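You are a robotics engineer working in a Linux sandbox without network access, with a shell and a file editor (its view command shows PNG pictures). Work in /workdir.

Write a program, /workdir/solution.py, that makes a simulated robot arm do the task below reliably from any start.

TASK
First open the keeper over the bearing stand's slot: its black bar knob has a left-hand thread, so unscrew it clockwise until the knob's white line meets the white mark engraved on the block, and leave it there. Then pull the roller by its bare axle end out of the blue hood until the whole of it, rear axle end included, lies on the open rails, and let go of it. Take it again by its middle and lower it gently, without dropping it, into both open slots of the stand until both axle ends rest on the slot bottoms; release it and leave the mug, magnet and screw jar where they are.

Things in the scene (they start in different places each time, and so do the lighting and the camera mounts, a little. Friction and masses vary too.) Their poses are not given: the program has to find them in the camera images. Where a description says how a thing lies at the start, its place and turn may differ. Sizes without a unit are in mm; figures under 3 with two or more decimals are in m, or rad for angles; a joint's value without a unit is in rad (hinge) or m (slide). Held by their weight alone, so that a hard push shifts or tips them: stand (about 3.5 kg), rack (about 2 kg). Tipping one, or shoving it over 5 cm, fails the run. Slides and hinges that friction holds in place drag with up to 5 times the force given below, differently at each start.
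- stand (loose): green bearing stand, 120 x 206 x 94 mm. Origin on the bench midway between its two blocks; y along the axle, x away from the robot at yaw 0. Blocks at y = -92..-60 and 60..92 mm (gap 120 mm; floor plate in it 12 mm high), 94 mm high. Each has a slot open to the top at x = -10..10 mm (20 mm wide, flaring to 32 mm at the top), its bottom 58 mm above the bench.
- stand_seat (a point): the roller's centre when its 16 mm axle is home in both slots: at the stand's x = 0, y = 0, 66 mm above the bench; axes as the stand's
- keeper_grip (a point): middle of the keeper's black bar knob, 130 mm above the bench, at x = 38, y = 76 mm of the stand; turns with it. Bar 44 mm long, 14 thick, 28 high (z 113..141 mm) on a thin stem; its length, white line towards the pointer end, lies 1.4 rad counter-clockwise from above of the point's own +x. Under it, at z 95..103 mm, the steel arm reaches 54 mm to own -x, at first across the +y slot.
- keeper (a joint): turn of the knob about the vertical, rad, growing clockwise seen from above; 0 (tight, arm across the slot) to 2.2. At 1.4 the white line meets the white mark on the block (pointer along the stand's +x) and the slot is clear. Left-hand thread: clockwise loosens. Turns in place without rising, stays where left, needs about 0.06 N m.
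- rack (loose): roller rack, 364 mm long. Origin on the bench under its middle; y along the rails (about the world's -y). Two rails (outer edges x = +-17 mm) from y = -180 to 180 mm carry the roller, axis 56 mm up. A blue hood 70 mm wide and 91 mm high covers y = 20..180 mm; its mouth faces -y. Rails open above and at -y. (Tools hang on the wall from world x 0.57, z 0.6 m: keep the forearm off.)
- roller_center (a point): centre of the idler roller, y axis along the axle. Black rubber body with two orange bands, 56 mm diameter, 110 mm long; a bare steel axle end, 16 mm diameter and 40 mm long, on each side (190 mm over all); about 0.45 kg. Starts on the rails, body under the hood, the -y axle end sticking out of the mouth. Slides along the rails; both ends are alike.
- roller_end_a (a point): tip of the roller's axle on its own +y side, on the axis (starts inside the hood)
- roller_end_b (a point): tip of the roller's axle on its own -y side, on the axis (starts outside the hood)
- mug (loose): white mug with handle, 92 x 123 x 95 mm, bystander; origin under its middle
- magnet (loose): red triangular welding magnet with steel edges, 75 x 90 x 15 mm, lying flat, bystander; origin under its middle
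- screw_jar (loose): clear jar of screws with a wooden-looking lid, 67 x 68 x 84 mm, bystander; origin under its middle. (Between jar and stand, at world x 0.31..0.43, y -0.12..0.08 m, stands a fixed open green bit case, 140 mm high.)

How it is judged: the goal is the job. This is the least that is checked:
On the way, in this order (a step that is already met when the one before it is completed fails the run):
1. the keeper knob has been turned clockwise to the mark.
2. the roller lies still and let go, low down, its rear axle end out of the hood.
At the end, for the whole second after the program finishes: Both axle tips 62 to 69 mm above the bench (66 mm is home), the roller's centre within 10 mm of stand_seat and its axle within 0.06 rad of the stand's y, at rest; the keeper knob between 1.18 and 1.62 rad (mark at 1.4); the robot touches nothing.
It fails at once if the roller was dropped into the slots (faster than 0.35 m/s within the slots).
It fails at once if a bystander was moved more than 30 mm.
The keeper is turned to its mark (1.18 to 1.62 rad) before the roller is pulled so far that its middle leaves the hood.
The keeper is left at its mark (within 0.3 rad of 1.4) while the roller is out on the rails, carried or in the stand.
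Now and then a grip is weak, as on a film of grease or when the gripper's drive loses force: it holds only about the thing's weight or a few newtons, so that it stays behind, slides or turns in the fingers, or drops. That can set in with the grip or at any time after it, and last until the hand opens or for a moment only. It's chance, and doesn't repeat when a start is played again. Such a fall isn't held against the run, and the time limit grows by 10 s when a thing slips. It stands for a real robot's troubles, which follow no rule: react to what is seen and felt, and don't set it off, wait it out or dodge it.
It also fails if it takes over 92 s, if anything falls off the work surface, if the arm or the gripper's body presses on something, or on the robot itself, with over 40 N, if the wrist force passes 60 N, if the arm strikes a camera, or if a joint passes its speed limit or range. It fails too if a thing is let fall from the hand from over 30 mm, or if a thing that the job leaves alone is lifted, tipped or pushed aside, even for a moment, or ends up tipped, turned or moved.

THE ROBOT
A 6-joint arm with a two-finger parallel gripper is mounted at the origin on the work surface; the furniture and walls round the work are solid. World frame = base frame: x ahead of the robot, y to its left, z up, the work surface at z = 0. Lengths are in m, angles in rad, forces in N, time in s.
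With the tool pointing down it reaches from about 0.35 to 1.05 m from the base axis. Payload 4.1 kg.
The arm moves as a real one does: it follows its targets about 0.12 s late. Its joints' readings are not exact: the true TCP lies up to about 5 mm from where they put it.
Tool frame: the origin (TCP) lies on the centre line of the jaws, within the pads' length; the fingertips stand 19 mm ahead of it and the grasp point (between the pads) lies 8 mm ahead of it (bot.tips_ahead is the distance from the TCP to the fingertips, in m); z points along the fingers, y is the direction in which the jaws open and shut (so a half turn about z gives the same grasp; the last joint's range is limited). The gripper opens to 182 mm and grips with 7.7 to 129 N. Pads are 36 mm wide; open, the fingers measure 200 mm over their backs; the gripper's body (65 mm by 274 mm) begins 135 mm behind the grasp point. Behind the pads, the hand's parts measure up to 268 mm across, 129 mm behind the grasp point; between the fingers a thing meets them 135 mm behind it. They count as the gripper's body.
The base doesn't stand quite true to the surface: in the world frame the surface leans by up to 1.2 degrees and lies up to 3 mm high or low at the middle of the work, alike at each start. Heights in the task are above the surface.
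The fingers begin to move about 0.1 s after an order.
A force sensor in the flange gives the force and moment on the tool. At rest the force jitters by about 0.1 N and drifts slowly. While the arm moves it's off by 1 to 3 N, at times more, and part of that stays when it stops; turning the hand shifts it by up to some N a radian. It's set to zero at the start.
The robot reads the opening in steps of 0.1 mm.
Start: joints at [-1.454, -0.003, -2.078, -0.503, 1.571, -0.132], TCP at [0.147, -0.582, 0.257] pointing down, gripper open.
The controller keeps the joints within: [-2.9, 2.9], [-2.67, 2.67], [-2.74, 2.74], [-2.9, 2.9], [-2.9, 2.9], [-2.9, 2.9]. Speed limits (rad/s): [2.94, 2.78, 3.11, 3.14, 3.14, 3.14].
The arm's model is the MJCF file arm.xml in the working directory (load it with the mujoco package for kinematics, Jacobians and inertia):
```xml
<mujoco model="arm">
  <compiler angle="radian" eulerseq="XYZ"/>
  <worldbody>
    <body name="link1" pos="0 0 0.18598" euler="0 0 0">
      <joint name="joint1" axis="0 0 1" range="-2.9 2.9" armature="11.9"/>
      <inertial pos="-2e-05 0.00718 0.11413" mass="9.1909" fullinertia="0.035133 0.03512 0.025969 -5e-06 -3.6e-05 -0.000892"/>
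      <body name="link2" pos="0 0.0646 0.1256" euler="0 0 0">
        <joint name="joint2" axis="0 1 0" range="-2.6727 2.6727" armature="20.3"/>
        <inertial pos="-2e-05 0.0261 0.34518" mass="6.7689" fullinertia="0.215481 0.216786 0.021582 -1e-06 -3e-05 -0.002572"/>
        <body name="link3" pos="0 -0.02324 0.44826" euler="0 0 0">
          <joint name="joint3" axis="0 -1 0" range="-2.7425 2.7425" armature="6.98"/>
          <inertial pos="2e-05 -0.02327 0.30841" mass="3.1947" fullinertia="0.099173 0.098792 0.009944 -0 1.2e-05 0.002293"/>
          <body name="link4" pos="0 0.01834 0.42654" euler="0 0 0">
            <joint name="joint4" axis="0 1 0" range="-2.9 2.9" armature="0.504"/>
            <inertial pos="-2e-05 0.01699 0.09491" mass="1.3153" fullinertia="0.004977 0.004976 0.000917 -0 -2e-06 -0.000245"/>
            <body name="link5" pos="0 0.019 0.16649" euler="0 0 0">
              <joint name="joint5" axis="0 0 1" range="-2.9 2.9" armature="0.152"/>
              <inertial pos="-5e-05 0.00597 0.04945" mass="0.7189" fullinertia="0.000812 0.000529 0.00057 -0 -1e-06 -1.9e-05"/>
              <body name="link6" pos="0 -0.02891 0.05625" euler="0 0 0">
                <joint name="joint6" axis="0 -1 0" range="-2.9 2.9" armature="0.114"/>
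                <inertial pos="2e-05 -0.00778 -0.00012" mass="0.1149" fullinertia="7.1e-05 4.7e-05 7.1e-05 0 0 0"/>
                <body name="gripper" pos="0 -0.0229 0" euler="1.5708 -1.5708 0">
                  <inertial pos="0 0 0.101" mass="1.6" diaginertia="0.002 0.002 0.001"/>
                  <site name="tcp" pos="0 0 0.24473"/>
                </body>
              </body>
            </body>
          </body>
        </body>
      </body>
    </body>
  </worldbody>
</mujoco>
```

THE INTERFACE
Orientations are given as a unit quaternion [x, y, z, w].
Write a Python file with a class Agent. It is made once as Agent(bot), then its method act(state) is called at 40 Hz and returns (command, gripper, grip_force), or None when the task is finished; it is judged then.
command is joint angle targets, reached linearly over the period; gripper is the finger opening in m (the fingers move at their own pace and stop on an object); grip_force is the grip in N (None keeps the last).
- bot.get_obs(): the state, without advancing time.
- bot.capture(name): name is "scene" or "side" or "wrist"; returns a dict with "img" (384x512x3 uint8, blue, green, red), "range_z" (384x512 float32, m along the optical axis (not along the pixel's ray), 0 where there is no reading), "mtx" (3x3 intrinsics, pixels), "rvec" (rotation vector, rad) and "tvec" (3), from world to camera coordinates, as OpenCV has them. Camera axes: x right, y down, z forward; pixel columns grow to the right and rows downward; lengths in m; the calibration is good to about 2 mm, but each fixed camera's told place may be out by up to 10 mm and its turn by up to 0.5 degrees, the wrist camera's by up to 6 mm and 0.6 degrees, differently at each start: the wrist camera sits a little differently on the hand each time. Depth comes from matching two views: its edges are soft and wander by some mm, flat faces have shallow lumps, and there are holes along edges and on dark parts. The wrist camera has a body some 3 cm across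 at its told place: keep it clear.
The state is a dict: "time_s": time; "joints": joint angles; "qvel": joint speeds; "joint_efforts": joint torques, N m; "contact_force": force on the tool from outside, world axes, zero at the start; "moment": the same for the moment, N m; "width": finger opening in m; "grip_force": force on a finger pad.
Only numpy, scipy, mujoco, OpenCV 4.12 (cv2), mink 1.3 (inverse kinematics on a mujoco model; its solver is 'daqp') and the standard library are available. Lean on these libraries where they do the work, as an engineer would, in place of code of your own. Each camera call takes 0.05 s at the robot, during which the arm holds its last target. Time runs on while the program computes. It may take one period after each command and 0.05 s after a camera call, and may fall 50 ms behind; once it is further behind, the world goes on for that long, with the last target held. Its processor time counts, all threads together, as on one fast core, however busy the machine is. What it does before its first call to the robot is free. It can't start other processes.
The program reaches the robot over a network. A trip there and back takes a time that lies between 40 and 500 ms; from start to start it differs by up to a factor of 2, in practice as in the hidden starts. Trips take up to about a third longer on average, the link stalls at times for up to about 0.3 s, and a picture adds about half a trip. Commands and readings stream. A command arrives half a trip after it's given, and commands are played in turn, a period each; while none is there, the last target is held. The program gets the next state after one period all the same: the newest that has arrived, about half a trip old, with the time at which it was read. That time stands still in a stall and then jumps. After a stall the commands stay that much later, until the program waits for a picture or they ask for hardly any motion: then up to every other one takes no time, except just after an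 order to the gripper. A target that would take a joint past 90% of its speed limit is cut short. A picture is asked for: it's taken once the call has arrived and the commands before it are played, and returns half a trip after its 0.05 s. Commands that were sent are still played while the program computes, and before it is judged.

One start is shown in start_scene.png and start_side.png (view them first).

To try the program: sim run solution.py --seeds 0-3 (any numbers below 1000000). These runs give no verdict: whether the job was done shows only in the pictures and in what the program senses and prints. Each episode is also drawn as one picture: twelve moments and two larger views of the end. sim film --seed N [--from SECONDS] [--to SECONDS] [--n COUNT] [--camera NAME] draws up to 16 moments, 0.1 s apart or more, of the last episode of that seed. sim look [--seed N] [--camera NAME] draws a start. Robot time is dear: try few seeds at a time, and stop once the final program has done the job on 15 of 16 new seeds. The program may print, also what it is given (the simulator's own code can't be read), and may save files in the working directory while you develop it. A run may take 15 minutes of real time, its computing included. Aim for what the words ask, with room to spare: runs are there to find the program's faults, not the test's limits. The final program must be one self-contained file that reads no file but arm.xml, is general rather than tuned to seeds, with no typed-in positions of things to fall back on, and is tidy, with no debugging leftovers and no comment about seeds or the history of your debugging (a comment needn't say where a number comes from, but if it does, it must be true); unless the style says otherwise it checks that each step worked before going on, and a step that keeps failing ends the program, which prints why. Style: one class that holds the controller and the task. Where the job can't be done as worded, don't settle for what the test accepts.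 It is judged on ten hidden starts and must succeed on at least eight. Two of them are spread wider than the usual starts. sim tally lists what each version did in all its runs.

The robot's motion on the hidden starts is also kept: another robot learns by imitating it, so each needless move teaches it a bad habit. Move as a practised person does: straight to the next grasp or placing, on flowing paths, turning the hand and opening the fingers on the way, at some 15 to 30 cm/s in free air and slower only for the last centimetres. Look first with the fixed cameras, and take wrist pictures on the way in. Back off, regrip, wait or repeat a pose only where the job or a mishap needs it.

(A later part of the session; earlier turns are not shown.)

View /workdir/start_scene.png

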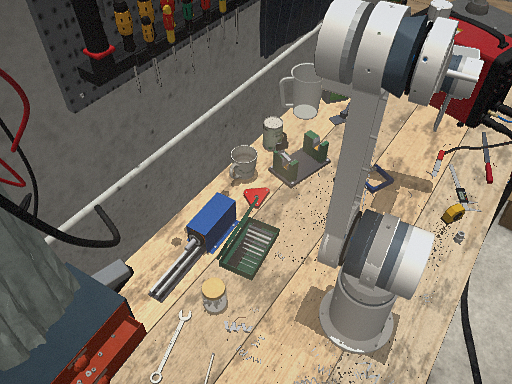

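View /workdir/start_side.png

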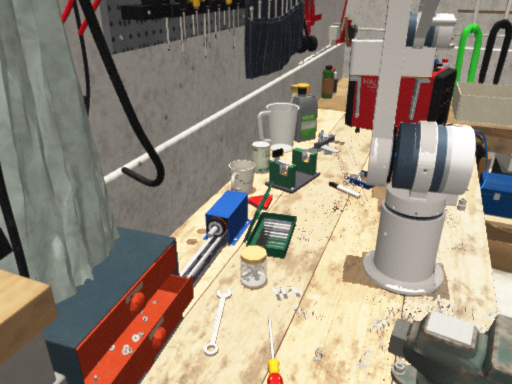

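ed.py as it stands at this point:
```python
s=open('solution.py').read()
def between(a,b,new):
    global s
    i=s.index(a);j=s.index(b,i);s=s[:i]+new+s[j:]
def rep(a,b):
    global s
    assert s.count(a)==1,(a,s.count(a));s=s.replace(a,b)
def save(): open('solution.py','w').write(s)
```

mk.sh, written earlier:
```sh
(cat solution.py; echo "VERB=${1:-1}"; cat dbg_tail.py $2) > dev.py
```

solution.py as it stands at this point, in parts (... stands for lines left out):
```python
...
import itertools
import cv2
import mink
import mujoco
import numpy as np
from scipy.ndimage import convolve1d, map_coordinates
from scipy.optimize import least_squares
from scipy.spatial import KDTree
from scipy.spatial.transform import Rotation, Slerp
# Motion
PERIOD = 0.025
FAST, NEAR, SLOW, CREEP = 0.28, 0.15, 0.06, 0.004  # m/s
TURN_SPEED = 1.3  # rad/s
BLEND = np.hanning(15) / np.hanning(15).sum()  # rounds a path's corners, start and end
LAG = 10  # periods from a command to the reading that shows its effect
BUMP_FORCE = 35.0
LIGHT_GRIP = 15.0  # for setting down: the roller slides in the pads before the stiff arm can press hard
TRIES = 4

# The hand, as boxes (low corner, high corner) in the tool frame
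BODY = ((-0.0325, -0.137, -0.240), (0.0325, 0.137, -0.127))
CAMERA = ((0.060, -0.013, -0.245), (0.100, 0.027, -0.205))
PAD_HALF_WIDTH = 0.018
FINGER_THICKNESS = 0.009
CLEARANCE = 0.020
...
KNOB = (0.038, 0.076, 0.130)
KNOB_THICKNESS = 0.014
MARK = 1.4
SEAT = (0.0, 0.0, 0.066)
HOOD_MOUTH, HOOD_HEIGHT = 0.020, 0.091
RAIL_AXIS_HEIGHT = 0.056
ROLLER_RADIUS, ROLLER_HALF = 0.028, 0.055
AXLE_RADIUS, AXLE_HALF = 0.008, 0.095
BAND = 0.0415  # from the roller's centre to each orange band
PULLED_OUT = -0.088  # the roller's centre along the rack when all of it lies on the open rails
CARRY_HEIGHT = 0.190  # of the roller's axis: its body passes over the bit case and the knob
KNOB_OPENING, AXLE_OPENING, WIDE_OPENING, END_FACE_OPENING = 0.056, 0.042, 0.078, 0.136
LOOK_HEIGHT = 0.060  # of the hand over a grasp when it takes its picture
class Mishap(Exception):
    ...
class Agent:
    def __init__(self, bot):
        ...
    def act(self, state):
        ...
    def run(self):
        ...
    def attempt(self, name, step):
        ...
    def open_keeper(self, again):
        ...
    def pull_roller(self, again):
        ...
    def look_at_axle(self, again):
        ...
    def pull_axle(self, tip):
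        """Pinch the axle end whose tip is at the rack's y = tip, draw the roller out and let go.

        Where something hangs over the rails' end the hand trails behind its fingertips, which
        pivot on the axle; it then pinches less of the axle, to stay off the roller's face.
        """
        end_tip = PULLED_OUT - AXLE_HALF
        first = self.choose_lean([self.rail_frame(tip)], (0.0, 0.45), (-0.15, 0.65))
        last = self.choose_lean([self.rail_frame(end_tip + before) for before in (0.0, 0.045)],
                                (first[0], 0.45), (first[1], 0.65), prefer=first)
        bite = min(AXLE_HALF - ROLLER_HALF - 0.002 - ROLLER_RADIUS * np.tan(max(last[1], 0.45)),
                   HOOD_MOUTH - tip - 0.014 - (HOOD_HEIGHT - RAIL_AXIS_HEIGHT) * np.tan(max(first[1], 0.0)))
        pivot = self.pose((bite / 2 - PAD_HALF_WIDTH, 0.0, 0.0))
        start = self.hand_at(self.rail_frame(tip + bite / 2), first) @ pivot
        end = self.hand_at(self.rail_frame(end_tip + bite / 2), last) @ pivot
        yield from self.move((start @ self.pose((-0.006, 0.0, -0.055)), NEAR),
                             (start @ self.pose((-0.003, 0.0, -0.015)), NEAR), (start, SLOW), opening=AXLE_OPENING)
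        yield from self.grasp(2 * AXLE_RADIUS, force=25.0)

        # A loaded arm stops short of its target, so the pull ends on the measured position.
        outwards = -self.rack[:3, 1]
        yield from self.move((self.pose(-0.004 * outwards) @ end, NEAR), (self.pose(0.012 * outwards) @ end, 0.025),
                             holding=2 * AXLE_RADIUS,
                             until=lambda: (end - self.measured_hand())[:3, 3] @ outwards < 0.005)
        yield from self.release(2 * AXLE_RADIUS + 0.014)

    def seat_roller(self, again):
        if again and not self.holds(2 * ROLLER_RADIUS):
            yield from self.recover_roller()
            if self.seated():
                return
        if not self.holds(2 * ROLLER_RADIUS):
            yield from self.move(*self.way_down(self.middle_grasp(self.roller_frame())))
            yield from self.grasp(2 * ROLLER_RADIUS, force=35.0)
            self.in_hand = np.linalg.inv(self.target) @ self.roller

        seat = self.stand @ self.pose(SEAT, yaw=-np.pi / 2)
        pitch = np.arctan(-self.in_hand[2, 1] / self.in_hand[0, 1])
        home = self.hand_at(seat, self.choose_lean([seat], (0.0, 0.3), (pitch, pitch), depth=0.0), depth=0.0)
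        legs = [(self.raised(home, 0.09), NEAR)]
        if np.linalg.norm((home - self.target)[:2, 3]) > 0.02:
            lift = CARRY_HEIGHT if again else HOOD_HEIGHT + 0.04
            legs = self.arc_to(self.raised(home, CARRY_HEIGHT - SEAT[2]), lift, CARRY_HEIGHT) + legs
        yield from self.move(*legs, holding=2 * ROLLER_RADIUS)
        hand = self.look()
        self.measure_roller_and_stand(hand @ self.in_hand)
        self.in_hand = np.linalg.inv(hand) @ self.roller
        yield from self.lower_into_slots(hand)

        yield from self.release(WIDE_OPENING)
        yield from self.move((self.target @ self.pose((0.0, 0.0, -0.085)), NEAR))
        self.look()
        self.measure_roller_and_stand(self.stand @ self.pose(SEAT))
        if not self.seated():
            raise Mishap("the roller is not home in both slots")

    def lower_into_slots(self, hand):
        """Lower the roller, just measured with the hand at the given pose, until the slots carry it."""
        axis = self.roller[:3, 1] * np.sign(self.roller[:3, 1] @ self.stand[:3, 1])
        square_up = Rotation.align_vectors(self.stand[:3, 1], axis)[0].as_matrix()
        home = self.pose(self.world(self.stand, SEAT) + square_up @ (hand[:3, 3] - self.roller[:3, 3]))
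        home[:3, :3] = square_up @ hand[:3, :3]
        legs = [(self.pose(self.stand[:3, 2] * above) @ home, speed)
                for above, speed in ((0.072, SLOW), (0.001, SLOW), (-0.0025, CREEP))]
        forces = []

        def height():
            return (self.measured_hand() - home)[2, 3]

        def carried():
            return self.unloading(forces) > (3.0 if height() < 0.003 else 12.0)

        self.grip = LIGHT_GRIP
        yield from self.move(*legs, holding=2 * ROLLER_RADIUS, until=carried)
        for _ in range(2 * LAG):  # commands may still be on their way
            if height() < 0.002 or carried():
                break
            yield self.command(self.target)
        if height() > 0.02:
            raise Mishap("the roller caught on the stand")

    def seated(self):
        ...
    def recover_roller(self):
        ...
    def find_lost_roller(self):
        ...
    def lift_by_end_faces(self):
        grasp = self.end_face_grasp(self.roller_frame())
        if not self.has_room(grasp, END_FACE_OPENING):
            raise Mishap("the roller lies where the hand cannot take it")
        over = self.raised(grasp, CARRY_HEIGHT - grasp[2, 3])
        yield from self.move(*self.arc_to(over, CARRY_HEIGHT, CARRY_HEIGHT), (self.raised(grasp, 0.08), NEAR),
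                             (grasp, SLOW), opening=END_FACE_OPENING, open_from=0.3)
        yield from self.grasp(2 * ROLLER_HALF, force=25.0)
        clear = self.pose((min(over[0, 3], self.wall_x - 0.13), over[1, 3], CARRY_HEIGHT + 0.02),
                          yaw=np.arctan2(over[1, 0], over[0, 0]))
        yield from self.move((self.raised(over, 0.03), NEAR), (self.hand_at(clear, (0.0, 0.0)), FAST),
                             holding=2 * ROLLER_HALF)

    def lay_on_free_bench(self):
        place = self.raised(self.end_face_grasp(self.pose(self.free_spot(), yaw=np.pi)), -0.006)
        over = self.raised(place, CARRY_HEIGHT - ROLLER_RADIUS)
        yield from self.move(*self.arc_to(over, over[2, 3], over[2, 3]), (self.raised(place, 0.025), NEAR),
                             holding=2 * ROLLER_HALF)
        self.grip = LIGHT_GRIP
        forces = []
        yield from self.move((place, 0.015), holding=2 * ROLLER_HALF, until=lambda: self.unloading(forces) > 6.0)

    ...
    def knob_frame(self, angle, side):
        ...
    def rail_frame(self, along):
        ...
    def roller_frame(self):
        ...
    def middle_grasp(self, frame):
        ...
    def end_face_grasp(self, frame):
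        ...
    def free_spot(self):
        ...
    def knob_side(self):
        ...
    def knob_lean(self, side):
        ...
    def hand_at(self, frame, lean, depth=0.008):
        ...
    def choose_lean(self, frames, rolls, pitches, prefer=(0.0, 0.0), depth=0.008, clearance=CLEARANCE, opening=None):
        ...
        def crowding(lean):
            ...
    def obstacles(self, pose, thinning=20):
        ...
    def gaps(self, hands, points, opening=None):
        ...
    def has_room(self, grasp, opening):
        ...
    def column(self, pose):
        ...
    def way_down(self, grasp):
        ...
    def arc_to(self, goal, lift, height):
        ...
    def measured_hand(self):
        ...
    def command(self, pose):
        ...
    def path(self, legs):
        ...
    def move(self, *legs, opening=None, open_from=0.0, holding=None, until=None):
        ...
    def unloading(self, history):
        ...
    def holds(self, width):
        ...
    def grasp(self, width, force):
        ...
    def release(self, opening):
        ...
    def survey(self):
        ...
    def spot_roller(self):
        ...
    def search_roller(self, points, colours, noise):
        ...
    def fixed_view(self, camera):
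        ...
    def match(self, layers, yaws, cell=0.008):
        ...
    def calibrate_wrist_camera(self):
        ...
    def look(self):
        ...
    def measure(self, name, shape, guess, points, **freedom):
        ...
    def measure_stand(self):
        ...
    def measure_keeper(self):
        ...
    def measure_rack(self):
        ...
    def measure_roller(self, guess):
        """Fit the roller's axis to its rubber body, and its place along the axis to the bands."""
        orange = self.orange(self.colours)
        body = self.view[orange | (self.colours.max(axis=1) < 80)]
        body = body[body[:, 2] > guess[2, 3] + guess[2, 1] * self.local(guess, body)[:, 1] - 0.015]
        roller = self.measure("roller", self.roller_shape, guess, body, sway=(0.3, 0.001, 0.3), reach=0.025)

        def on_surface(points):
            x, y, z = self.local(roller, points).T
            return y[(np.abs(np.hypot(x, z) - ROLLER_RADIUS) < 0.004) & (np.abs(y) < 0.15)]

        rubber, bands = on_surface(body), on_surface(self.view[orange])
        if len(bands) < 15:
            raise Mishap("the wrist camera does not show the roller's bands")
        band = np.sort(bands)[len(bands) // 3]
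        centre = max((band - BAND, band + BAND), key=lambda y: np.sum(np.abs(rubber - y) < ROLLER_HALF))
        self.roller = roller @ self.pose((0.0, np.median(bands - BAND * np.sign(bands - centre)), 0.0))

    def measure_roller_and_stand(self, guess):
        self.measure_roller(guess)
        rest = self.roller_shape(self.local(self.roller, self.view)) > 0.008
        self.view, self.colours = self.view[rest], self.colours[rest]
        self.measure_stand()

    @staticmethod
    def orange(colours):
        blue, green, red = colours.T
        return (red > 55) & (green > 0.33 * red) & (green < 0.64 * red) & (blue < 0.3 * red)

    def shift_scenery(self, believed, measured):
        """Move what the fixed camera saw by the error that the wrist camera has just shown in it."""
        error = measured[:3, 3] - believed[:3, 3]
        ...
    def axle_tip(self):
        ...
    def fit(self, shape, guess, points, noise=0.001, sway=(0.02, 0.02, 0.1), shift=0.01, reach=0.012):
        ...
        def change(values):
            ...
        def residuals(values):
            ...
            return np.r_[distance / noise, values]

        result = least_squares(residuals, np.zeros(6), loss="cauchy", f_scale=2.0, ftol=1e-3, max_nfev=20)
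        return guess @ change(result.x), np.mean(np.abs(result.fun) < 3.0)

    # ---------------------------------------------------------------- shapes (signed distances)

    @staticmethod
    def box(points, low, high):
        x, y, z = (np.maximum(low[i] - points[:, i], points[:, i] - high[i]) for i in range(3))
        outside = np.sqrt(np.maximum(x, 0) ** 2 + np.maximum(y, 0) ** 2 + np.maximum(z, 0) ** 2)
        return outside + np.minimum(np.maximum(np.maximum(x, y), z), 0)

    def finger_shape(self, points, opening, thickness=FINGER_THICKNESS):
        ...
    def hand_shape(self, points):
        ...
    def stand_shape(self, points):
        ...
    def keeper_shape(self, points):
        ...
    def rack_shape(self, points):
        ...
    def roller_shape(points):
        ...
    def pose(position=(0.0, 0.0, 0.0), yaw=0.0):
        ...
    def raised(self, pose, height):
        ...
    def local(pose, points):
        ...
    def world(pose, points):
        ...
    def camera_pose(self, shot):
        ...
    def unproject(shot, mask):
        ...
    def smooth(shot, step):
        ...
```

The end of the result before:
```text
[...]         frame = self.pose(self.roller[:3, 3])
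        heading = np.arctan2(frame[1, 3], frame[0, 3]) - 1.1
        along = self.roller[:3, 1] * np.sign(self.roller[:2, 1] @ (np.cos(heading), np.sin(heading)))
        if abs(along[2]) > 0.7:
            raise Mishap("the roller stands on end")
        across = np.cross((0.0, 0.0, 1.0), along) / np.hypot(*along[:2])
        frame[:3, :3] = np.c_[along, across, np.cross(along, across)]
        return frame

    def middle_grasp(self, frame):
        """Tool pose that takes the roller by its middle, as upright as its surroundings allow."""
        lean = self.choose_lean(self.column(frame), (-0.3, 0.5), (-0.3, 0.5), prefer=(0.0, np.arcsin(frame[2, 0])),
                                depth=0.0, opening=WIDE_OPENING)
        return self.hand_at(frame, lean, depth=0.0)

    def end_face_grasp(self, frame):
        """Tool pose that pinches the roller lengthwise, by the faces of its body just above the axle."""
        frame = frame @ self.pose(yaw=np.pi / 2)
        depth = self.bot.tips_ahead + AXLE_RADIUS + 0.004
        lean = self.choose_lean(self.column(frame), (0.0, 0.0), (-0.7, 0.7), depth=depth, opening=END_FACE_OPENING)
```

```bash
cd /workdir; python - <<'E'
from ed import *
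between("\n    def measure_roller_and_stand","    @staticmethod\n    def orange",'''        rest = self.roller_shape(self.local(self.roller, self.view)) > 0.008
        self.view, self.colours = self.view[rest], self.colours[rest]

''')
rep('''and its place along the axis to the bands."""''','''its place along the axis to the bands; take it out of the view."""''')
rep("self.measure_roller_and_stand(hand @ self.in_hand)","self.measure_roller(hand @ self.in_hand)\n        self.measure_stand()")
rep("self.measure_roller_and_stand(self.stand @ self.pose(SEAT))","self.measure_roller(self.stand @ self.pose(SEAT))\n        self.measure_stand()")
rep("LIGHT_GRIP = 15.0  # for setting down: the roller slides in the pads before the stiff arm can press hard","ROLLER_GRIP = 18.0  # light enough for the roller to slide in the pads before the stiff arm presses hard")
import ed
ed.s=ed.s.replace("        self.grip = LIGHT_GRIP\n","")
rep("ROLLER_RADIUS, force=35.0","ROLLER_RADIUS, ROLLER_GRIP");rep("ROLLER_HALF, force=25.0","ROLLER_HALF, ROLLER_GRIP")
rep("outwards < 0.005","outwards < 0.004")
save()
E
sh mk.sh 0 t2.py; sim run dev.py --seeds 15 | cut -c1-200 | grep -v "^     \["; rm data/r*; sh mk.sh 0; sim run dev.py --seeds 100-107 | grep -v -e drawn -e printed
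```

View /workdir/pics/film_49_20.png

```text
seed 15: ran (36.38 s, 1.77 s of it while the program computed)
  peaks (forces smoothed over 0.04 s; joint_speed as a share of its limit): {'wrist_N': 14.52, 'joint_speed': 0.9}
  printed:
    r2623_3415
    Try 1 to seat the roller: the roller slipped out of the fingers.
    Try 2 to seat the roller: the arm cannot follow the path.
    Try 3 to seat the roller: the arm cannot follow the path.
    Try 4 to seat the roller: the arm cannot follow the path.
    Giving up: could not seat the roller in 4 tries.
    peakF free/grip [3, 23, 6, 16, 4, 10, 4, 16, 2, 19, 5] 2.35 keeper 0.00 | 5.36 keeper 0.16 | 7.96 tip -0.0225 | 12.50 roller d [-1.1  2.7 -0.2] | 17.94 roller d [ 6.1  2.1 -1.5] | 31.88 roller d [
    final keeper 1.36 [-214.7   25.9   27.4] [-0.002 -0.002  2.108] stand [ 400.6 -343.9   -0.5] [-0.008  0.009 -0.299] rack [514.1 108.   -2.4] [ 0.003 -0.011  3.102]
seed 15 drawn, picture: /workdir/pics/film_50_15.png
1 run
seed 100: ran (21.57 s, 0.25 s of it while the program computed)
  peaks (forces smoothed over 0.04 s; joint_speed as a share of its limit): {'wrist_N': 25.2, 'joint_speed': 0.44}
    r2656_3321
    Done: the roller rests in both slots.
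    peakF free/grip [4, 14, 5, 11, 4, 29, 4] 2.48 keeper 0.00 | 5.50 keeper 0.26 | 7.78 tip -0.0228 | 12.26 roller d [-1.2 -0.2 -0.7] | 16.62 roller d [-0.3  0.3 -1. ] | 16.62 keeper 1.34 | 20.25 roller d [ 1.  -0.5 -0.4] | 20.25 keeper 1.34
     [-0.  0.] g127 w124   [-0.  0.] g123 w130   [0.2 0. ] g062 w024   [0.2 0. ] g040 w021   [0.25 0.6 ] g024 w022   [0.3 0.1] g027 w035   [0.2 0.2] g041 w020   [0.  0.2] g086 w179 
    final keeper 1.34 [ 0.1 -0.3 65.6] [-0.005 -0.001  0.002] stand [ 345.6 -266.1   -0.1] [-0.008  0.004 -0.292] rack [528.7 119.8  -2.6] [-0.    -0.012 -3.115]
seed 101: ran (22.0 s, 0.28 s of it while the program computed)
  peaks (forces smoothed over 0.04 s; joint_speed as a share of its limit): {'wrist_N': 18.57, 'joint_speed': 0.41}
    r2861_3482
    Done: the roller rests in both slots.
    peakF free/grip [3, 13, 8, 14, 5, 21, 3] 2.55 keeper 0.00 | 5.87 keeper 0.06 | 8.13 tip -0.0226 | 12.63 roller d [-0.1  1.7 -0.6] | 17.02 roller d [-0.   1.3 -1.4] | 17.02 keeper 1.36 | 20.68 roller d [ 0.3 -0.4 -0.7] | 20.68 keeper 1.36
     [-0.  0.] g127 w102   [-0.  0.] g123 w094   [0.1 0. ] g050 w023   [ 0.1  -0.05] g046 w020   [0.15 0.6 ] g024 w029   [0.1 0.2] g032 w021   [0.1 0.2] g037 w023   [0.  0.2] g086 w136 
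    final keeper 1.36 [-0.  -0.  65.3] [-0.001 -0.    -0.008] stand [ 383.2 -313.5    0.6] [-0.005  0.011  0.033] rack [516.2 123.   -1.5] [ 0.001 -0.016 -3.055]
seed 102: ran (21.33 s, 0.26 s of it while the program computed)
  peaks (forces smoothed over 0.04 s; joint_speed as a share of its limit): {'wrist_N': 11.17, 'joint_speed': 0.42}
    r2902_3306
    Done: the roller rests in both slots.
    peakF free/grip [4, 11, 4, 12, 4, 11, 4] 2.43 keeper 0.00 | 5.54 keeper 0.18 | 7.96 tip -0.0315 | 12.00 roller d [-0.9  4.3 -0.4] | 16.50 roller d [ 0.   0.2 -1.4] | 16.50 keeper 1.36 | 20.02 roller d [ 0.8 -0.5 -0.3] | 20.02 keeper 1.36
     [-0.  0.] g102 w043   [-0.  0.] g104 w045   [0.1 0. ] g040 w043   [0. 0.] g036 w025   [0.  0.6] g024 w027   [0.  0.3] g039 w024   [0.1 0.2] g032 w042   [0.  0.2] g040 w095 
    final keeper 1.36 [ 0.6 -0.3 65.7] [-0.     0.001 -0.004] stand [ 427.9 -354.2   -0.6] [-0.007  0.01  -0.134] rack [495.4 129.1  -2. ] [ 0.002 -0.014 -3.051]
seed 103: ran (21.93 s, 0.18 s of it while the program computed)
  peaks (forces smoothed over 0.04 s; joint_speed as a share of its limit): {'wrist_N': 16.39, 'joint_speed': 0.41}
    r2734_3502
    Done: the roller rests in both slots.
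    peakF free/grip [3, 10, 5, 11, 4, 17, 4] 2.10 keeper 0.00 | 5.19 keeper 0.02 | 7.73 tip -0.0304 | 11.75 roller d [-1.1 -1.2 -0.6] | 16.48 roller d [-0.1 -0.6 -0.9] | 16.48 keeper 1.34 | 20.62 roller d [ 0.8 -1.7 -0.4] | 20.62 keeper 1.34
     [-0.  0.] g073 w078   [-0.  0.] g073 w074   [0.15 0.  ] g119 w020   [0.2 0. ] g031 w025   [0.25 0.3 ] g020 w022   [0.2 0.2] g031 w021   [0.2 0.1] g044 w020   [0.  0.1] g082 w116 
    final keeper 1.34 [ 1.  -1.2 65.5] [-0.001 -0.001 -0.015] stand [ 402.5 -449.2   -0.5] [-0.006  0.01  -0.01 ] rack [517.9  72.4  -2.7] [ 0.001 -0.011  3.038]
seed 104: ran (21.76 s, 0.32 s of it while the program computed)
  peaks (forces smoothed over 0.04 s; joint_speed as a share of its limit): {'wrist_N': 13.69, 'joint_speed': 0.41}
    r2803_3483
    Done: the roller rests in both slots.
    peakF free/grip [3, 15, 6, 11, 3, 14, 3] 2.42 keeper 0.00 | 5.45 keeper 0.10 | 7.88 tip -0.0317 | 12.19 roller d [-1.4 -0.9 -0.7] | 16.85 roller d [-0.1 -0.4 -0.6] | 16.85 keeper 1.36 | 20.43 roller d [ 0.9 -0.9 -0.6] | 20.43 keeper 1.36
     [-0.  0.] g108 w065   [-0.  0.] g107 w069   [0.2 0. ] g050 w022   [0.25 0.  ] g039 w026   [0.3  0.65] g021 w023   [0.3 0.3] g034 w028   [0.3 0.3] g046 w030   [0.  0.3] g079 w130 
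    final keeper 1.36 [ 0.3 -1.  65.5] [ 0.    -0.     0.001] stand [ 396.2 -343.8   -1. ] [-0.008  0.01  -0.24 ] rack [529.8 132.4  -2.8] [ 0.001 -0.018 -3.126]
seed 105: ran (21.92 s, 0.28 s of it while the program computed)
  peaks (forces smoothed over 0.04 s; joint_speed as a share of its limit): {'wrist_N': 22.76, 'joint_speed': 0.41}
    r2795_3597
    Done: the roller rests in both slots.
    peakF free/grip [4, 12, 8, 17, 5, 24, 4] 2.28 keeper 0.00 | 5.25 keeper 0.10 | 7.72 tip -0.0252 | 12.21 roller d [ 1.   4.1 -1. ] | 16.79 roller d [-0.1  1.  -3.1] | 16.79 keeper 1.34 | 20.60 roller d [ 0.4 -0.6 -0.7] | 20.60 keeper 1.34
     [-0.  0.] g124 w105   [-0.  0.] g124 w101   [0.1 0. ] g033 w050   [0. 0.] g035 w034   [0.   0.65] g028 w035   [0.  0.3] g038 w035   [0.  0.3] g038 w036   [0.  0.3] g083 w148 
    final keeper 1.34 [-0.1 -0.6 65.5] [-0.004  0.001 -0.006] stand [ 372.  -352.1    0.6] [-0.006  0.01  -0.014] rack [484.9 154.2  -1.5] [-0.001 -0.008  3.135]
seed 106: ran (23.17 s, 0.22 s of it while the program computed)
  peaks (forces smoothed over 0.04 s; joint_speed as a share of its limit): {'wrist_N': 20.01, 'joint_speed': 0.41}
    r2788_3378
    Done: the roller rests in both slots.
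    peakF free/grip [4, 17, 6, 17, 4, 21, 2] 2.51 keeper 0.00 | 6.24 keeper 0.24 | 8.66 tip -0.0214 | 13.23 roller d [ 0.3 -0.6 -0.4] | 17.77 roller d [-0.   0.5 -1.1] | 17.77 keeper 1.36 | 21.85 roller d [ 0.9 -1.2 -0.5] | 21.85 keeper 1.36
     [-0.  0.] g116 w088   [-0.  0.] g114 w080   [0.1 0. ] g074 w032   [0.05 0.  ] g051 w021   [0.1 0.5] g024 w025   [0.1 0.1] g037 w027   [0.1 0.1] g035 w029   [0.  0.1] g078 w115 
    final keeper 1.36 [ 0.8 -1.2 65.6] [ 0.001  0.    -0.006] stand [ 401.  -371.9   -0.4] [-0.007  0.011  0.052] rack [504.2 108.3  -2.3] [ 0.003 -0.014  3.12 ]
seed 107: ran (21.68 s, 0.19 s of it while the program computed)
  peaks (forces smoothed over 0.04 s; joint_speed as a share of its limit): {'wrist_N': 16.31, 'joint_speed': 0.41}
    r2730_3422
    Done: the roller rests in both slots.
    peakF free/grip [4, 19, 5, 13, 3, 12, 3] 2.36 keeper 0.00 | 6.00 keeper 0.04 | 8.18 tip -0.0250 | 12.44 roller d [-2.7 -2.3 -0.3] | 16.77 roller d [-1.6 -1.3 -4.5] | 16.77 keeper 1.36 | 20.36 roller d [ 0.3 -1.4 -0.5] | 20.36 keeper 1.36
     [-0.  0.] g120 w091   [-0.  0.] g120 w081   [0.2 0. ] g111 w026   [0.2 0. ] g028 w023   [0.25 0.15] g020 w023   [0.3 0. ] g031 w033   [0.3 0. ] g038 w033   [0. 0.] g064 w115 
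    final keeper 1.36 [ 0.7 -1.5 65.7] [ 0.002 -0.001 -0.013] stand [ 402.4 -373.8   -0.5] [-0.007  0.007  0.073] rack [522.8  38.5  -2.7] [ 0.004 -0.014  3.082]
8 run
```

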